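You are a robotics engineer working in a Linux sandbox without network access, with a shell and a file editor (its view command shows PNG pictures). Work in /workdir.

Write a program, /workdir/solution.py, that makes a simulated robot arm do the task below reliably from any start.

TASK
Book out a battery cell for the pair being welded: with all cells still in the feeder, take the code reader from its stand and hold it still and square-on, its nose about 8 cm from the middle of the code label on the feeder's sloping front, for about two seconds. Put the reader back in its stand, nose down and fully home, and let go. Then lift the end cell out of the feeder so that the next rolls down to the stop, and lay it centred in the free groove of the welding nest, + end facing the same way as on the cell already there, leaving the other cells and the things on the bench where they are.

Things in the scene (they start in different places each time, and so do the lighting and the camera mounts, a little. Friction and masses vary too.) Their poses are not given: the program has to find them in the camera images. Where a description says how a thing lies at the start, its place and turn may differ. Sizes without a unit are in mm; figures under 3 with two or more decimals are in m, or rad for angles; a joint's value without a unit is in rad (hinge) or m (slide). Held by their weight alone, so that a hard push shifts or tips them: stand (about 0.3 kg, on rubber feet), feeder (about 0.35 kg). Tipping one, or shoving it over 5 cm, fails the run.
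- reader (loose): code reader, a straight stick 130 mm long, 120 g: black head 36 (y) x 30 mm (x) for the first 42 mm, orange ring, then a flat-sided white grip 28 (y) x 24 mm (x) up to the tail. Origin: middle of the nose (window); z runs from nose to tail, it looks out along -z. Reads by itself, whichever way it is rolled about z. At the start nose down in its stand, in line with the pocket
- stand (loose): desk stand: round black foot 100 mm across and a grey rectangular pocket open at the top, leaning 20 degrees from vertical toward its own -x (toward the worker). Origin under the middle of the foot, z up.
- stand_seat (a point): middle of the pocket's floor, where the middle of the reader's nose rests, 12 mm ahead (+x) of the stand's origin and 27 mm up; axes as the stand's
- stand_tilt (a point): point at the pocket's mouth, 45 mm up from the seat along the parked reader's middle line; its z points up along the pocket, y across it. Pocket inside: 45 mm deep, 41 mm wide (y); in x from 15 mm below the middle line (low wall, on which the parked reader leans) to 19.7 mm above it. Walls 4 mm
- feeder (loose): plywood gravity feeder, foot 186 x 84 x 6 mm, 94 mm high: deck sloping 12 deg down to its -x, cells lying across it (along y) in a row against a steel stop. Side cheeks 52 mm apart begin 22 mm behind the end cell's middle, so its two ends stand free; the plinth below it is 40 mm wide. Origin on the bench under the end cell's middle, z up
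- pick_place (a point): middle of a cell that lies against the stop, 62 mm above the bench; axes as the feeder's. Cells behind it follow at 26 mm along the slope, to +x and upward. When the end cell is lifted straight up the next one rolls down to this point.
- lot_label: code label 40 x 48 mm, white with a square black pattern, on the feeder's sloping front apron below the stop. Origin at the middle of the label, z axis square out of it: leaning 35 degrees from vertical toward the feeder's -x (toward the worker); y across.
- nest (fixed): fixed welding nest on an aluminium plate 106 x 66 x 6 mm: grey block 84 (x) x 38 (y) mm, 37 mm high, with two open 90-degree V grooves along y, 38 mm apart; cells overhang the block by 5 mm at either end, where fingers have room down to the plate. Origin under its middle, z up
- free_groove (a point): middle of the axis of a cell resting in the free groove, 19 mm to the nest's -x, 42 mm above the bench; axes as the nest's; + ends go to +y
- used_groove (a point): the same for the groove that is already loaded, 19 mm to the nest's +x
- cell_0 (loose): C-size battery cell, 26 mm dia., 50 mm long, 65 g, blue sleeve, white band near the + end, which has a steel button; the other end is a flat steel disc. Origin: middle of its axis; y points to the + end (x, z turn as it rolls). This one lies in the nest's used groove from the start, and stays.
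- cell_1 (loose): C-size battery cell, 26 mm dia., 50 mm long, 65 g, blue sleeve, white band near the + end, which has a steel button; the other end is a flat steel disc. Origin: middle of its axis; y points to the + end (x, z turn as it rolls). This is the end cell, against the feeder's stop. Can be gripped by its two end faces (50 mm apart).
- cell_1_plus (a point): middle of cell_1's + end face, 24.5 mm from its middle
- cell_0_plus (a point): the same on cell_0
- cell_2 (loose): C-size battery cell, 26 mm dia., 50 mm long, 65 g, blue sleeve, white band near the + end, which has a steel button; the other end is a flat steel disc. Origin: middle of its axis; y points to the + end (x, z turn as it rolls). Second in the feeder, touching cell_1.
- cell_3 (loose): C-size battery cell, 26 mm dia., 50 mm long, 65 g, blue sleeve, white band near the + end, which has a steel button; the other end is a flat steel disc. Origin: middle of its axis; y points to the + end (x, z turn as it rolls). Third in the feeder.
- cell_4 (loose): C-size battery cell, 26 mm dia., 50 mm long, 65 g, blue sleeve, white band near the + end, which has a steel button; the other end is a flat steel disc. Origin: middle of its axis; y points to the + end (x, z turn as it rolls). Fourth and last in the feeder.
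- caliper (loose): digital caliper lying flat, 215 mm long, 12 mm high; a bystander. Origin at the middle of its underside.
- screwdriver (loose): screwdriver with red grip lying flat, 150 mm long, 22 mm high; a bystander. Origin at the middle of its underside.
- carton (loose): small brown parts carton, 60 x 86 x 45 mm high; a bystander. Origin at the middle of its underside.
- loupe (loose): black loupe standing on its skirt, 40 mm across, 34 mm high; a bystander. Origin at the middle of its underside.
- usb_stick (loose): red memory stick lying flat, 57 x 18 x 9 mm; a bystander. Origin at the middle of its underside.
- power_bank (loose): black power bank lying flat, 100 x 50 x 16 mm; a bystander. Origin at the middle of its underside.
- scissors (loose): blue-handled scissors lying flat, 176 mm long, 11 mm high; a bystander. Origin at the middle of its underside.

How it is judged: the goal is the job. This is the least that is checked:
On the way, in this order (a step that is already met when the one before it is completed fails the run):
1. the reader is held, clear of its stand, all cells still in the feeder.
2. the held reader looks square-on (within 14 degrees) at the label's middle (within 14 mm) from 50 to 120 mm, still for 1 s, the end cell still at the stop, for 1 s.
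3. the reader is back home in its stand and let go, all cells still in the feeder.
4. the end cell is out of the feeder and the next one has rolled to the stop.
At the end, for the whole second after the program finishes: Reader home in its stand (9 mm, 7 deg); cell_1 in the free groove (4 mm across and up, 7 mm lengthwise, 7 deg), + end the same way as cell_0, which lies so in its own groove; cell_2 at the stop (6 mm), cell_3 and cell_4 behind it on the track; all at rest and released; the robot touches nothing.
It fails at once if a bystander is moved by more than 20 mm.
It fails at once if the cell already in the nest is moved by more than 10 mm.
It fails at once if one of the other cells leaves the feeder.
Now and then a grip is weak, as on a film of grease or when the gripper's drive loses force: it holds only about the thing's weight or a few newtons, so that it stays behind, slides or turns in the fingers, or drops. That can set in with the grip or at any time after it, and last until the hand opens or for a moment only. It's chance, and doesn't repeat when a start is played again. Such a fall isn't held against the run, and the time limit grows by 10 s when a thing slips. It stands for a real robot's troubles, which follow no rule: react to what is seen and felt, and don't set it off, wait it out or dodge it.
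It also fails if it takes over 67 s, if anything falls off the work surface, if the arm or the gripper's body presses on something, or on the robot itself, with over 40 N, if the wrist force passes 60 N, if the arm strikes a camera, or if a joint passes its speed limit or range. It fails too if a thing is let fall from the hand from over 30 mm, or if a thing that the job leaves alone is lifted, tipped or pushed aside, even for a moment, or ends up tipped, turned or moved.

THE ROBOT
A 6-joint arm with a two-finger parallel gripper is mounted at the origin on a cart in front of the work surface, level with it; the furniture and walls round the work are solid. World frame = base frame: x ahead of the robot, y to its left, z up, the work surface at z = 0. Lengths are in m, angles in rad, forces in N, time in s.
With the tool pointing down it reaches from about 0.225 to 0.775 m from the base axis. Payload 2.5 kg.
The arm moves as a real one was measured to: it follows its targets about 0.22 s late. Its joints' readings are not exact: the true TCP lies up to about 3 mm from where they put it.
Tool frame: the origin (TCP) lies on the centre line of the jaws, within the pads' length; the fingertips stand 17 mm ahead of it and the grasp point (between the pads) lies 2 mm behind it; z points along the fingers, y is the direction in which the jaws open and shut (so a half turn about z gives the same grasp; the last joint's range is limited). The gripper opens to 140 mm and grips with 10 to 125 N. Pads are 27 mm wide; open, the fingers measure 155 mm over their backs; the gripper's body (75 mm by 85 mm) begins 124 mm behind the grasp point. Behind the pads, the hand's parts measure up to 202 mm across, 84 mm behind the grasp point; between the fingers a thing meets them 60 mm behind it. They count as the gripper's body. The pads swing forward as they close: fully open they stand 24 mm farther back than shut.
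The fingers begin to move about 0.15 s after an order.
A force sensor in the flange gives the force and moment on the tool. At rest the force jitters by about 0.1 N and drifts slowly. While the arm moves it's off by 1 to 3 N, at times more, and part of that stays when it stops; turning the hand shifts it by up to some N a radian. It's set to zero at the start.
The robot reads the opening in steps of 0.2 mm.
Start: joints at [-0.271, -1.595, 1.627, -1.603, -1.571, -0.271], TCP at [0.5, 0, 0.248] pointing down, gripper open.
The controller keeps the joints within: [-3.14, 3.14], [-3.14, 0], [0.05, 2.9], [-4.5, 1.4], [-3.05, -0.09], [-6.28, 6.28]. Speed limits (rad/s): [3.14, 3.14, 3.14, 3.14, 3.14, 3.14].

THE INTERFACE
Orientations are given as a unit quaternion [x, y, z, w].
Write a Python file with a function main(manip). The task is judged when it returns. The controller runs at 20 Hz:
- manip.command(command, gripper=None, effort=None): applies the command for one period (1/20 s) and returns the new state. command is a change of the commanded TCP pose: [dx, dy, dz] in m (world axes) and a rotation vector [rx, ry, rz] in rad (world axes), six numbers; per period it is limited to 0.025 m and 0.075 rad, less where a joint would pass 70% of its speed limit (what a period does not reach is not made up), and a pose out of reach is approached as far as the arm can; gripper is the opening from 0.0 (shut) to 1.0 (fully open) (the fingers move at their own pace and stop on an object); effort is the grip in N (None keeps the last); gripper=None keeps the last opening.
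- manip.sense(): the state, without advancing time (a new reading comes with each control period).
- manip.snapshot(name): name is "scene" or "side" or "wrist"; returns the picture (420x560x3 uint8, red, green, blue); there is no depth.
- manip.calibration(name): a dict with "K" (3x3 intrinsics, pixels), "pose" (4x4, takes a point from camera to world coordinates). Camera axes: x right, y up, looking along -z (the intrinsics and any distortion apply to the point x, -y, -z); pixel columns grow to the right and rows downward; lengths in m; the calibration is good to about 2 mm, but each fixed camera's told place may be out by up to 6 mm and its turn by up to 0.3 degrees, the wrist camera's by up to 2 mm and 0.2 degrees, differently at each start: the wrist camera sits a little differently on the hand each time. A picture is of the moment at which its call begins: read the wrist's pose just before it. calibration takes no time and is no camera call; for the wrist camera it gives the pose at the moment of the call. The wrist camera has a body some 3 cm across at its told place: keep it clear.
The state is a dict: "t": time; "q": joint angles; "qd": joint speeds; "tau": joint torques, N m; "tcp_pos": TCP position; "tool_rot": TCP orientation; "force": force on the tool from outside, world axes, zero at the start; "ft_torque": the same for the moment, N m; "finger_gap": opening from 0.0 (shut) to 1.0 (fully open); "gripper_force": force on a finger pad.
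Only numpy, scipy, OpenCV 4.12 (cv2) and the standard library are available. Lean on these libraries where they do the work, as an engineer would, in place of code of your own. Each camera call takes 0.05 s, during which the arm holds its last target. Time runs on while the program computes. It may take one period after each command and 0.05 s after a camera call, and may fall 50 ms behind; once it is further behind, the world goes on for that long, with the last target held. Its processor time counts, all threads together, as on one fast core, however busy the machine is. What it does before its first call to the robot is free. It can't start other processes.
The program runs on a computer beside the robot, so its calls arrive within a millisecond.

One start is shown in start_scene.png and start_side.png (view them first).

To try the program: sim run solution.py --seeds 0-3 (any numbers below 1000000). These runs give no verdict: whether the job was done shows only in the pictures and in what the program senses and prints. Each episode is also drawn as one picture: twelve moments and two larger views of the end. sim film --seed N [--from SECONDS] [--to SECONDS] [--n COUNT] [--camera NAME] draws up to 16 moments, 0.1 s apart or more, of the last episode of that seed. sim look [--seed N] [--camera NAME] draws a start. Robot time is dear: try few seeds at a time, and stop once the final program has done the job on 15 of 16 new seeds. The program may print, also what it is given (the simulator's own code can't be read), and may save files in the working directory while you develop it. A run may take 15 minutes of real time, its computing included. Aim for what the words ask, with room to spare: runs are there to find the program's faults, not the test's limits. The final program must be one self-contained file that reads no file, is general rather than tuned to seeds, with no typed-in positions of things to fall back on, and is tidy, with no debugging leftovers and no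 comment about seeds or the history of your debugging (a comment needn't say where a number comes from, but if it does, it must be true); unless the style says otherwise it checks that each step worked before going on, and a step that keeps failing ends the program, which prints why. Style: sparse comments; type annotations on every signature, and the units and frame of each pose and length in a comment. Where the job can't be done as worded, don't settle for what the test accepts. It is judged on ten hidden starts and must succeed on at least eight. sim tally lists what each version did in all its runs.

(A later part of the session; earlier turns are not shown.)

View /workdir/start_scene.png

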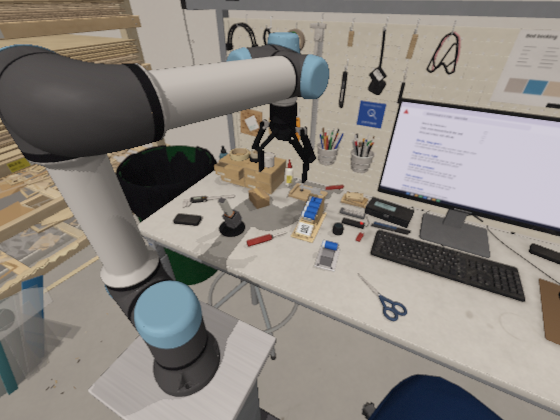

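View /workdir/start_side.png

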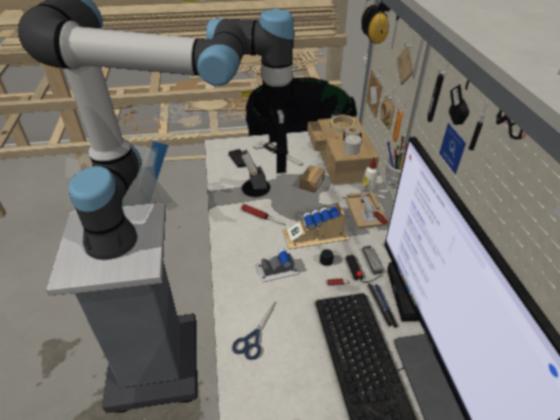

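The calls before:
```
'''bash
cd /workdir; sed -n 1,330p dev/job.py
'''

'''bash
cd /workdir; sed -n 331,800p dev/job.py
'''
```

```text


# ---------------------------------------------------------------- the arm

PERIOD = 0.05  # s
STROKE = 0.14  # m, full opening
EFFORT = 30.0  # N
FINGERTIP, HALF_PAD, WRIST = 0.017, 0.0135, -0.327  # m, tool frame: z of the tips, x of the pads' edges, z of the wrist


class Failure(Exception):
    """The job cannot go on."""


class Setback(Exception):
    """A step went wrong and can be tried again with an empty hand."""


class Loose(Exception):
    """The reader has moved too far, or too often, in the fingers to be carried on."""


class Arm:
    """Smooth, force-watched moves; poses are of the TCP, in m, world frame."""

    def __init__(self, manip: Any) -> None:
        self.manip = manip
        self.state = manip.sense()
        self.target = self.tool
        self.attitude = turn(DOWN, self.target)  # rad, world; kept continuous so that the wrist never winds up
        self.held_width = 0.0  # m

    @property
    def tool(self) -> Array:
        frame = pose(*self.state["tcp_pos"])
        frame[:3, :3] = Rotation.from_quat(self.state["tool_rot"]).as_matrix()
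        return frame

    @property
    def gap(self) -> float:
        """Opening (m)."""
        return self.state["finger_gap"] * STROKE

    def send(self, target: Array, gap: Optional[float] = None) -> None:
        change = np.r_[target[:3, 3] - self.target[:3, 3], turn(self.target, target)]
        self.state = self.manip.command(change, gripper=None if gap is None else gap / STROKE, effort=EFFORT)
        self.target = target

    def step(self, target: Array, gap: Optional[float] = None) -> None:
        before = norm(self.state["force"])
        self.send(target, gap)
        if norm(self.state["force"]) > max(25.0, before):
            self.recoil(0.004 * self.state["force"] / norm(self.state["force"]))
            raise Failure("the hand ran into something")
        if self.gap < self.held_width - 0.0065:
            self.held_width = 0.0
            raise Setback("the thing slipped out of the hand")

    def recoil(self, shift: Array) -> None:
        """Stop at once, `shift` (m, world) from where the TCP is."""
        goal = self.tool[:3, 3] + shift
        for _ in range(5):
            rest = goal - self.target[:3, 3]
            self.send(pose(*(rest * min(1.0, 0.02 / (norm(rest) + 1e-9)))) @ self.target)

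    def wait(self, seconds: float) -> None:
        for _ in range(round(seconds / PERIOD)):
            self.step(self.target)

    def settle(self) -> None:
        """Wait for the arm, making up any motion that the controller has cut short."""
        goal = self.target
        for tick in range(1, 50):
            if not apart(self.tool, goal, 0.8 * MM, 0.2):
                return
            if tick % 16 == 0 and apart(self.tool, goal, 0.002, 0.4):
                if apart(self.tool, goal, 0.02, 4):
                    break
                self.target = self.tool
            elif tick % 16 == 0:
                return
            self.step(goal)
        raise Failure("the arm cannot reach its target")

    def move(self, goal: Array, speed: float = 0.3, gap: Optional[float] = None, settle: bool = True) -> None:
        """Straight move at a mean `speed` (m/s), setting the opening to `gap` (m) on the way."""
        start, first, last = self.target[:3, 3], self.attitude, turn(DOWN, goal)
        if norm(last) > 2.4:
            last = min(last, last * (1 - 2 * np.pi / norm(last)), key=lambda option: norm(option - first))
        shift = goal[:3, 3] - start
        count = int(max(norm(shift) / speed, norm(last - first) / 0.85, 0.25) / PERIOD) + 1
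        for share in (1 - np.cos(np.pi * np.arange(1, count + 1) / count)) / 2:
            self.attitude = first + share * (last - first)
            self.step(twist(np.r_[start + share * shift, self.attitude]) @ DOWN, gap)
        if settle:
            self.settle()

    def rise_to(self, height: float, speed: float = 0.2) -> None:
        """Go straight up until the TCP is at least at `height` (m)."""
        if self.target[2, 3] < height - 0.002:
            self.move(pose(z=height - self.target[2, 3]) @ self.target, speed, settle=False)

    def press(self, goal: Array, speed: float, limit: float) -> bool:
        """Creep to the goal's position at `speed` (m/s); stop and return True if over `limit` (N) resists."""
        start, idle = self.target, self.state["force"]
        shift = goal[:3, 3] - start[:3, 3]
        way = shift / (norm(shift) + 1e-9)
        count = int(norm(shift) / speed / PERIOD) + 1
        for i in range(1, count + 7):
            self.send(pose(*(shift * min(1.0, i / count))) @ start)
            push = idle - self.state["force"]
            if push @ way > limit or norm(push) > 4 * limit:
                self.recoil(-0.3 * MM * way)
                return True
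        return False

    def set_gap(self, gap: float) -> None:
        """Drive the fingers toward an opening (m) until they stop."""
        self.held_width = 0.0
        self.send(self.target, gap)
        self.wait(0.25)
        for _ in range(30):
            before = self.gap
            self.wait(0.1)
            if abs(self.gap - before) < 0.3 * MM:
                return

    def grasp(self, width: float) -> None:
        """Close gently on a thing about `width` (m) across."""
        for spare in (0.008, 0.008, 0.006, 0.004, 0.0025, 0.001, -0.001):
            self.step(self.target, width + spare)
        self.set_gap(0.0)
        found, force = self.gap, self.state["gripper_force"]
        if abs(found - width) > 0.006 or force < EFFORT / 2:
            self.set_gap(width + 0.024)
            raise Setback(f"poor grip: {force:.0f} N on {found / MM:.0f} mm, where {width / MM:.0f} mm were expected")
        self.held_width = found
        self.step(self.target, found - 0.008)  # short of shut, so that the fingers do not swipe at a thing that drops

    def release(self) -> None:
        self.set_gap(max(self.gap, self.held_width) + 0.024)

    def look(self) -> View:
        self.state = self.manip.sense()
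        told = self.manip.calibration("wrist")
        return View(self.manip.snapshot("wrist"), np.asarray(told["K"]), np.asarray(told["pose"]), self.tool, self.gap)


def wrist_radius(tool: Array) -> float:
    """Distance (m) of the wrist from the base axis for a world pose of the TCP."""
    return norm(apply(tool, [0, 0, WRIST])[:2])


def folded(tool: Array) -> bool:
    """Whether a world pose (m) of the TCP brings the wrist too close to the shoulder."""
    wrist = apply(tool, [0, 0, WRIST])
    if norm(wrist[:2]) < 0.18:
        return True
    swing = np.arctan2(wrist[1], wrist[0]) - np.arcsin(0.133 / norm(wrist[:2]))
    sideways = np.array([-np.sin(swing), np.cos(swing), 0])  # normal of the arm's plane, 0.133 m from the wrist
    link = np.cross(sideways, tool[:3, 2])
    forearm_end = wrist + 0.1 * link / norm(link) - 0.133 * sideways
    return norm(forearm_end - [0, 0, 0.1625]) < 0.17


def off_the_bench(tool: Array) -> Array:
    """The world pose (m) drawn back along the fingers until their tips clear the bench."""
    lowest = apply(tool, [(x, y, FINGERTIP) for x in (-HALF_PAD, HALF_PAD) for y in (-0.025, 0.025)])[:, 2].min()
    return tool @ pose(z=min(0.0, (0.004 - lowest) / tool[2, 2]))


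def clutter(view: View, tool: Array, gap: float) -> float:
    """Share (0 to 1) of coloured or black ground under fingers at a world pose (m), open by `gap` (m)."""
    tips = [(x, side * (gap / 2 + y), 0.008) for x in np.linspace(-0.016, 0.016, 5)
            for y in (0.002, 0.007, 0.012) for side in (-1, 1)]
    return share_of(view, view.littered, apply(tool, tips))


# ---------------------------------------------------------------- the job

SURVEY = [pose(x, y, 0.45) @ DOWN for x, y in ((0.46, -0.02), (0.43, 0.14), (0.43, -0.18), (0.55, -0.02))]  # TCP; m, world
READING = LABEL @ pose(z=0.08)  # reader while it reads; m, feeder frame
CELL_GRIP = pose(-0.005, 0, 0.005) @ DOWN  # TCP, set off so that the pads miss the next cell; m, cell frame
CELL_WIDTH = 0.048  # m
GRIP_WIDTHS = (0.0277, 0.0232)  # m, between the pads across the reader's y and x
POCKET = 0.045  # m, depth
CENTRED = 0.0023  # m, seat x that leaves the head equal room on both sides
TRAVEL = 0.105  # m, world z of a carried thing's origin
FREE_HEIGHT = 0.20  # m, world z at which the empty hand clears the parked reader
GOOD_MATCH = 0.36
ROUNDS = 6


def reader_grip(slant: float, along: float = 0.084) -> Array:
    """TCP (m, reader frame) `along` (m) from the nose, the fingers at `slant` (rad) to the reader's axis."""
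    return pose(z=along, pitch=slant) @ DOWN


USUAL_GRIP = reader_grip(np.radians(20))  # upright hand on the parked reader


class Job:
    """The things' poses are in m, world frame; `held` is the carried thing's pose in m, tool frame."""

    def __init__(self, manip: Any) -> None:
        self.arm = Arm(manip)
        self.feeder = self.nest = self.stand = self.held = np.eye(4)
        self.ring = np.zeros(0, np.uint8)  # where the held reader's orange ring shows in the picture
        self.jaw_middle = 0.0  # m, tool y at which the camera sees the middle of the jaws
        self.slips = 0
        self.upright: Optional[Array] = None  # where the reader was stood on the bench
        self.first_views: list[View] = []
        self.label_read = False

    def run(self) -> None:
        self.survey()
        self.repeat("read the label and park the reader", self.reader_round)
        self.repeat("lay the cell in the nest", self.cell_round)
        self.check_feeder()

    def repeat(self, name: str, step: Callable[[], bool]) -> None:
        """Run `step` until it sees its work done."""
        for _ in range(ROUNDS):
            try:
                if step():
                    return
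            except Setback as setback:
                print(f"Setback at {self.arm.state['t']:.1f} s: {setback}")
                self.arm.recoil(np.zeros(3))
                self.arm.rise_to(FREE_HEIGHT)
        raise Failure(f"could not {name} in {ROUNDS} rounds")

    # ---- looking

    def look_at(self, frame: Array, height: float, side: float = 0.0) -> View:
        """Picture of a world pose (m), the TCP at `height` (m) and `side` (m) to its left."""
        yaw = (heading(frame) + np.pi / 2) % np.pi - np.pi / 2
        goal = pose(*frame[:2, 3], height, yaw) @ pose(-0.02, side - 0.01) @ DOWN
        if norm((goal - self.arm.target)[:2, 3]) > 0.04:
            self.arm.rise_to(FREE_HEIGHT)
            if height < FREE_HEIGHT:
                self.arm.move(pose(z=FREE_HEIGHT - height) @ goal, gap=0.09, settle=False)
        if apart(self.arm.tool, goal, 0.01, 3):
            self.arm.move(goal, gap=0.09)
        return self.arm.look()

    def survey(self) -> None:
        finders = {"nest": find_nest, "feeder": find_feeder, "stand": find_stand}
        found = {name: (np.eye(4), 0.0) for name in finders}
        viewpoints = list(SURVEY)
        while viewpoints:
            self.arm.move(viewpoints.pop(0))
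            view = self.arm.look()
            self.first_views.append(view)
            for name, finder in finders.items():
                if found[name][1] < GOOD_MATCH:
                    found[name] = max(found[name], finder(view), key=lambda fit: fit[1])
            show('survey',*found.values())#DEV
            seen = [frame[:2, 3] for frame, match in found.values() if match > GOOD_MATCH - 0.04]
            if len(seen) == len(finders):
                break
            viewpoints.sort(key=lambda viewpoint: -sum(norm(viewpoint[:2, 3] - place) for place in seen))
        self.nest = self.inspect("nest", find_nest, found["nest"], 0.20)
        self.feeder = self.inspect("feeder", find_feeder, found["feeder"], 0.21)
        self.stand = self.inspect("stand", find_stand, found["stand"], 0.21)

    def inspect(self, name: str, finder: Callable[[View], Fit], rough: Fit, height: float) -> Array:
        """World pose (m) from a close look with the TCP at `height` (m); the hand steps aside if it is poor."""
        if rough[1] > 0.15:
            for side in (0.0, 0.06, -0.06):
                self.first_views.append(self.look_at(rough[0], height, side))
                frame, match = finder(self.first_views[-1])
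                show(name,(frame,match))#DEV
                if match > GOOD_MATCH and norm(frame[:3, 3] - rough[0][:3, 3]) < 0.06:
                    return frame
        raise Failure(f"could not find the {name}")

    def updated(self, view: View, model: Model, frame: Array) -> Array:
        """A known world pose (m) refitted in a new picture, or kept if that shows too little."""
        fitted, match = best_fit([view], model, [frame, *rank(view, model, [frame], 16)])
        show('updated',(inv(frame)@fitted,match))#DEV
        return fitted if match > GOOD_MATCH else frame

    def seek(self, name: str, spot: Callable[[View], Fit], model: Model, freedom: Array,
             first: View) -> tuple[Array, View]:
        """World pose (m) of a fallen thing at rest and a picture of it, trying the `first` picture before others."""
        for viewpoint in [None, *SURVEY]:
            if viewpoint is not None:
                self.arm.move(viewpoint, gap=STROKE)
            rough, match = spot(first if viewpoint is None else self.arm.look())
            show('spot',(rough,match))#DEV
            for _ in range(3):
                middle = apply(rough, model.corners.mean(0))
                if match < 0.33 or not 0.24 < norm(middle[:2]) < 0.7:
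                    break
                self.arm.rise_to(FREE_HEIGHT)
                views = []
                for side in np.array([0.06, -0.06]) * np.sign(self.arm.target[1, 3] - middle[1] + 1e-9):
                    self.arm.move(pose(max(middle[0] - 0.03, 0.28), middle[1] + side - 0.02, 0.21) @ DOWN, gap=0.11)
                    views.append(self.arm.look())
                rough, match = spot(views[1])
                frame, both = triangulate(views[1], views[0], model, rough, freedom)
                show('tri',(rough,match),(frame,both))#DEV
                if both > max(0.33, 0.8 * match) and norm((apply(frame, model.corners.mean(0)) - middle)[:2]) < 0.08:
                    return frame, views[1]
        raise Failure(f"could not find the fallen {name} within reach")

    # ---- carrying

    def take(self, model: Model, frame: Array, tool: Array, width: float, doubt: float = 0.002) -> None:
        """Grasp a thing `width` (m) across at the world pose `frame`, known to `doubt` (m), with the TCP at `tool`."""
        tool = tool @ pose(y=-self.jaw_middle)
        self.arm.move(pose(z=0.075) @ tool, gap=width + 0.024, settle=False)
        self.arm.move(pose(z=0.035) @ tool, 0.12)
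        if self.arm.press(tool, 0.035, 4.0) and apart(self.arm.tool, tool, 0.006, 5):
            raise Setback("the fingers met something on the way down")
        self.arm.settle()
        self.arm.grasp(width)
        if model is READER and abs(self.arm.gap - width) > 0.0025:
            frame = frame @ pose(yaw=np.pi / 2)
        view, reaches = self.hand_view(), np.maximum(2, np.round(doubt / MM * np.array([2, 1.5, 1, 0.6, 0.4, 0])))
        self.held = inv(view.tool) @ refine([view], model, frame, doubt * np.array([1, 1, 0.5, 3, 3, 3]), reaches)[0]
        self.slips = 0
        self.ring = view.orange & view.cover(model, self.thing())
        show('take',(self.held,refine([view], model, self.thing(),np.zeros(6)+1e-5)[1]),t=self.arm.state['t'],f=self.arm.state['gripper_force'])#DEV

    def hand_view(self) -> View:
        view = self.arm.look()
        view.screens.append((STAND, self.stand))
        return view
```

```text

    def check_hold(self, model: Model) -> tuple[bool, View]:
        """Keep `held` true; return whether the thing has moved in the fingers, and the picture without it."""
        view = self.hand_view()
        moved = False
        kept = self.ring & cv2.dilate(view.orange, np.ones((3, 3), np.uint8))
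        if model is CELL or np.count_nonzero(kept) <= 0.85 * np.count_nonzero(self.ring):
            frame, match = refit_held(view, model, self.held)
            if match > GOOD_MATCH:
                old, new = (view.project(apply(place, model.corners)) for place in (self.thing(), frame))
                moved = bool(np.linalg.norm(new - old, axis=1).mean() > 3.0)
                if moved:
                    print(f"The thing moved in the fingers by {self.arm.state['t']:.1f} s.")
                    self.slips += 2 if apart(self.thing(), frame, 0.025, 10) else 1
                    self.held = inv(view.tool) @ frame
                self.ring = view.orange & view.cover(model, self.thing())
            elif self.arm.state["gripper_force"] < 0.5:
                self.arm.held_width = 0.0
                raise Setback("the thing is no longer in the hand")
        view.screens.clear()
        view.ignore(model, self.thing())
        return moved, view

    def thing(self) -> Array:
        """World pose (m) of the carried thing."""
        return self.arm.tool @ self.held

    def tool_for(self, frame: Array) -> Array:
        """World pose (m) of the TCP that puts the carried thing at a world pose."""
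        return frame @ inv(self.held)

    def lift_clear(self) -> None:
        """Raise the held reader above everything on the bench."""
        lowest = apply(self.arm.target @ self.held, READER.corners)[:, 2].min()
        self.arm.rise_to(self.arm.target[2, 3] + TRAVEL - 0.012 - lowest, 0.1)

    # ---- the reader

    def reader_round(self) -> bool:
        """Look for the reader and do what is still to do with it; True once nothing is."""
        standing = self.standing_reader()
        parked = self.parked_reader() if standing is None else None
        if parked is not None and self.label_read and not apart(self.stand @ SEAT, parked, 0.007, 5):
            return True
        firm = True
        if parked is not None:
            self.take(READER, parked, parked @ USUAL_GRIP, GRIP_WIDTHS[0])
            self.jaw_middle = apply(self.held, [0, 0, 0.08])[1]
            firm = self.draw_reader()
        else:
            if standing is not None:
                self.take(READER, standing, standing @ USUAL_GRIP, GRIP_WIDTHS[0], 0.003)
            else:
                self.take_fallen_reader()
            self.lift_clear()
        try:
            if firm and not self.label_read:
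                self.read_label()
            self.park_reader()
        except Loose:
            print("The reader is loose in the fingers: standing it on the bench for a fresh grip.")
            self.stand_reader_up()
        return False

    def parked_reader(self) -> Optional[Array]:
        """World pose (m) of the reader if it is in the pocket."""
        view = self.look_at(self.stand, 0.21)
        self.stand = self.updated(view, STAND, self.stand)
        view.screens.append((STAND, self.stand))
        leaning = [self.stand @ SEAT @ pose(z=POCKET, pitch=-pitch) @ pose(z=-POCKET) for pitch in (0, 0.04, 0.08, 0.11)]
        reader, match = best_fit([view], READER, leaning, np.array([2, 2, 2, 20, 20, 20]) * MM)
        show('parked',(inv(self.stand@SEAT)@reader,match))#DEV
        return reader if match > GOOD_MATCH and ring_at(view, reader) else None

    def standing_reader(self) -> Optional[Array]:
        """World pose (m) of the reader if it still stands where it was stood up."""
        expected, self.upright = self.upright, None
        if expected is None:
            return None
        view = self.look_at(expected, 0.20, 0.04)
        reader, match = best_fit([view], READER, [expected, *rank(view, READER, [expected], 24)])
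        show('standing',(inv(expected)@reader,match))#DEV
        return reader if match > GOOD_MATCH and ring_at(view, reader) else None

    def nose(self) -> Array:
        """Position (m, seat frame) of the held reader's nose."""
        return (inv(self.stand @ SEAT) @ self.thing())[:3, 3]

    def check_reader(self) -> tuple[bool, View]:
        """As check_hold, but gives up on a grip that is loose, unless the pocket already holds the nose."""
        moved, view = self.check_hold(READER)
        if moved and self.slips > 1 and (norm(self.nose()[:2]) > 0.02 or self.nose()[2] > POCKET - 0.003):
            raise Loose
        return moved, view

    def draw_reader(self) -> bool:
        """Draw the reader out along the pocket; False if it slides in the fingers."""
        for height in (0.02, POCKET + 0.012):
            self.arm.move(self.tool_for(self.stand @ SEAT @ pose(CENTRED, 0, height)), 0.08)
            if self.check_hold(READER)[0]:
                return False
        self.arm.move(self.tool_for(self.stand @ SEAT @ pose(CENTRED, 0, 0.08)), 0.1, settle=False)
        return True

    def read_label(self) -> None:
        """Hold the reader still before the label, starting anew if it shifts in the fingers."""
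        reading = min((READING @ pose(yaw=k * np.pi / 2) for k in range(4)),
                      key=lambda frame: self.tool_for(self.feeder @ frame)[2, 2])
        self.arm.move(self.tool_for(self.feeder @ reading), 0.18)
        self.feeder = self.updated(self.check_reader()[1], FEEDER, self.feeder)
        while not self.label_read:
            if apart(self.thing(), self.feeder @ reading, 0.004, 3):
                self.arm.move(self.tool_for(self.feeder @ reading), 0.06)
            until, moved = self.arm.state["t"] + 2.0, False
            while not moved and self.arm.state["t"] < until:
                self.arm.wait(0.1)
                moved = self.check_reader()[0]
            show('read',(inv(self.feeder@LABEL)@self.thing(),moved),t=self.arm.state['t'])#DEV
            self.label_read = not moved

    def park_reader(self) -> None:
        """Put the held reader home in the pocket and let go."""
        roll = max((np.eye(4), ABOUT), key=lambda half: wrist_radius(self.tool_for(self.stand @ SEAT @ half)))
        # The camera judges depth worst, so a miss is sought along its line of sight first (seat frame).
        sight = (roll @ inv(self.held))[:2, 2]
        sight = sight / norm(sight) if norm(sight) > 0.3 else np.array([-1.0, 0.0])
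        aside = np.array([-sight[1], sight[0]])
        misses = [MM * (a * sight + b * aside) for a, b in ((0, 0), (-4, 0), (4, 0), (-8, 0), (8, 0), (0, 3), (0, -3))]

        def at(x: float, z: float) -> Array:
            """World pose (m) of the TCP that puts the nose at a place (m) in the seat's frame."""
            return self.tool_for(self.stand @ SEAT @ pose(x + misses[0][0], misses[0][1], z) @ roll)

        while misses:
            if norm(self.nose()[:2]) > 0.02 or self.nose()[2] > 0.09:
                self.lift_clear()
                self.arm.move(at(CENTRED, 0.08), 0.17, settle=False)
                self.arm.move(at(CENTRED, 0.068), 0.1)
                self.stand = self.updated(self.check_reader()[1], STAND, self.stand)
            blocked = False
            if self.nose()[2] > POCKET - 0.003:
                self.arm.move(at(CENTRED, max(self.nose()[2], POCKET + 0.008)), 0.06, settle=False)
                self.arm.move(at(CENTRED, POCKET + 0.006), 0.06)
                if self.check_reader()[0]:
                    continue
                blocked = self.arm.press(at(CENTRED, POCKET - 0.009), 0.014, 4.0)
            blocked = blocked or self.arm.press(at(0.0003, 0.008 if self.slips else 0.005), 0.03, 5.0)
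            blocked = blocked or self.arm.press(at(0, -0.005), 0.007, 2.5)
            self.check_reader()
            show('nose',(pose(*self.nose()),blocked))#DEV
            if self.nose()[2] < (0.012 if blocked else 0.006):
                self.let_go()
                return
            self.arm.move(at(CENTRED, POCKET + 0.01), 0.06)
            misses.pop(0)
        raise Failure("the reader would not go into its stand")

    def let_go(self) -> None:
        self.arm.release()
        self.arm.move(pose(z=0.085) @ self.arm.target, 0.15, settle=False)

    def stand_reader_up(self) -> None:
        """Stand the held reader on its nose on bare bench and let go."""
        avoid = [self.stand[:3, 3], self.nest[:3, 3], *apply(self.feeder, [(-0.03, 0, 0), (0.03, 0, 0), (0.09, 0, 0)])]
        x, y, _ = bare_spot(self.first_views, self.thing()[:3, 3], avoid)
        yaw = heading(self.thing())
        self.lift_clear()
        self.arm.move(self.tool_for(pose(x, y, TRAVEL - 0.01, yaw)), 0.2, settle=False)
        self.arm.move(self.tool_for(pose(x, y, 0.045, yaw)), 0.12)
        for height in (0.02, 0.012):
            self.check_hold(READER)
            self.arm.move(self.tool_for(pose(x, y, height, yaw)), 0.06)
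        self.arm.press(self.tool_for(pose(x, y, -0.012, yaw)), 0.012, 2.5)
        self.check_hold(READER)
        show('stood',(self.thing(),0),t=self.arm.state['t'])#DEV
        self.upright = pose(*self.thing()[:2, 3], 0, (yaw + np.pi / 2) % np.pi - np.pi / 2)
        self.let_go()

    def take_fallen_reader(self) -> None:
        """Take a fallen reader by its grip, the fingers slanted so that it can be stood in the pocket."""
        reader, view = self.seek("reader", spot_reader, READER, READER_FREE, self.arm.look())
        quarter = max(range(4), key=lambda k: (reader @ pose(yaw=k * np.pi / 2))[2, 0])
        upper = reader @ pose(yaw=quarter * np.pi / 2)
        width = GRIP_WIDTHS[quarter % 2]
        lean = np.arctan2(upper[2, 0], upper[2, 2])
        for slant in np.radians(np.arange(50, 91, 5)):
            options = [off_the_bench(upper @ reader_grip(min(slant, lean), along))
                       for along in (0.085, 0.075, 0.095, 0.105, 0.115)]
            options.sort(key=lambda option: round(clutter(view, option, width + 0.024), 1))
            tool = options[0]
            if not folded(tool) and not folded(pose(z=0.18) @ tool):
                break
        else:
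            raise Failure("the fallen reader lies too close to the robot")
        self.arm.move(pose(z=0.2 - tool[2, 3]) @ tool, gap=width + 0.024, settle=False)
        self.take(READER, reader, tool, width, 0.006)

    # ---- the cell

    def cell_round(self) -> bool:
        """Find the cell and lay it in the free groove; True if it then lies there."""
        view = self.look_at(self.feeder, 0.15)
        self.feeder = self.updated(view, FEEDER, self.feeder)
        if all(cell_at(view, self.feeder @ slot) for slot in SLOTS):
            self.take_end_cell(view)
        else:
            self.take_fallen_cell(view)
        self.lay_cell()
        return self.cell_laid()

    def take_end_cell(self, view: View) -> None:
        slot = self.feeder @ SLOTS[0]
        cell = refine([view], CELL, plus_ahead(view, slot), np.array([0, 0.003, 0, 0, 0, 0]))[0]
        slot[:3, 3] = cell[:3, 3]
        self.take(CELL, cell, slot @ CELL_GRIP, CELL_WIDTH)
        self.arm.move(pose(z=0.009) @ self.arm.target, 0.03)
        if self.check_hold(CELL)[0]:
            self.arm.press(self.tool_for(cell), 0.01, 2.5)
            self.arm.release()
            raise Setback("the cell stayed behind in the feeder")
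        self.arm.move(pose(z=0.04) @ self.arm.target, 0.06)
        self.check_hold(CELL)

    def take_fallen_cell(self, first: View) -> None:
        known = [self.feeder @ slot for slot in SLOTS[:3]] + [self.nest @ USED_GROOVE]
        perches = [self.feeder @ slot @ pose(0.008, 0, 0.025) for slot in SLOTS[:2]]
        cell, view = self.seek("cell", partial(spot_cell, known=known, perches=perches), CELL, CELL_FREE, first)
        cell = pose(*cell[:3, 3], heading(cell), 0, np.arcsin(cell[2, 1]))
        options = [off_the_bench(cell @ pose(x, 0, 0.003) @ CELL_GRIP) for x in (0.005, 0, 0.01)]
        tool = min(options, key=lambda option: round(clutter(view, option, CELL_WIDTH + 0.024), 1))
        if folded(tool):
            raise Failure("the fallen cell lies too close to the robot")
        self.arm.move(pose(z=0.2 - tool[2, 3]) @ tool, gap=CELL_WIDTH + 0.024, settle=False)
        self.take(CELL, cell, tool, CELL_WIDTH, 0.003)
        self.arm.rise_to(FREE_HEIGHT, 0.15)

    def lay_cell(self) -> None:
        def above(height: float) -> Array:
            """World pose (m) of the TCP for the cell `height` (m) over its place."""
            return self.tool_for(self.nest @ FREE_GROOVE @ pose(z=height))

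        self.arm.move(above(max(TRAVEL, self.thing()[2, 3]) - FREE_GROOVE[2, 3]), 0.17, settle=False)
        self.arm.move(above(0.025), 0.1)
        self.nest = self.updated(self.check_hold(CELL)[1], NEST, self.nest)
        self.arm.move(above(0.018), 0.04, settle=False)
        self.arm.press(above(0.005), 0.02, 2.5)
        self.arm.press(above(-0.012), 0.007, 2.5)
        show('laid',(inv(self.nest@FREE_GROOVE)@self.thing(),0))#DEV
        self.arm.release()

    def cell_laid(self) -> bool:
        self.arm.rise_to(0.13, 0.12)
        view = self.look_at(self.nest, 0.14)
        self.nest = self.updated(view, NEST, self.nest)
        groove = self.nest @ FREE_GROOVE
        cell, match = best_fit([view], CELL, rank(view, CELL, [groove], 20), CELL_LEVEL)
        show('final',(inv(groove)@cell,match))#DEV
        same_way = plus_ahead(view, cell)[:3, 1] @ plus_ahead(view, self.nest @ USED_GROOVE)[:3, 1] > 0
        return cell_at(view, cell) and same_way and not apart(groove, cell, 0.004, 4)

    def check_feeder(self) -> None:
        view = self.look_at(self.feeder, 0.20)
        if [cell_at(view, self.feeder @ slot) for slot in SLOTS] != [True, True, True, False]:
            raise Failure("the three other cells do not lie in a row from the feeder's stop")


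def main(manip: Any) -> None:
    try:
        Job(manip).run()
    except Failure as failure:
        print(f"Stopped: {failure}.")
    else:
        print("Done: label read, reader home, cell in the nest, next cell at the stop.")
```

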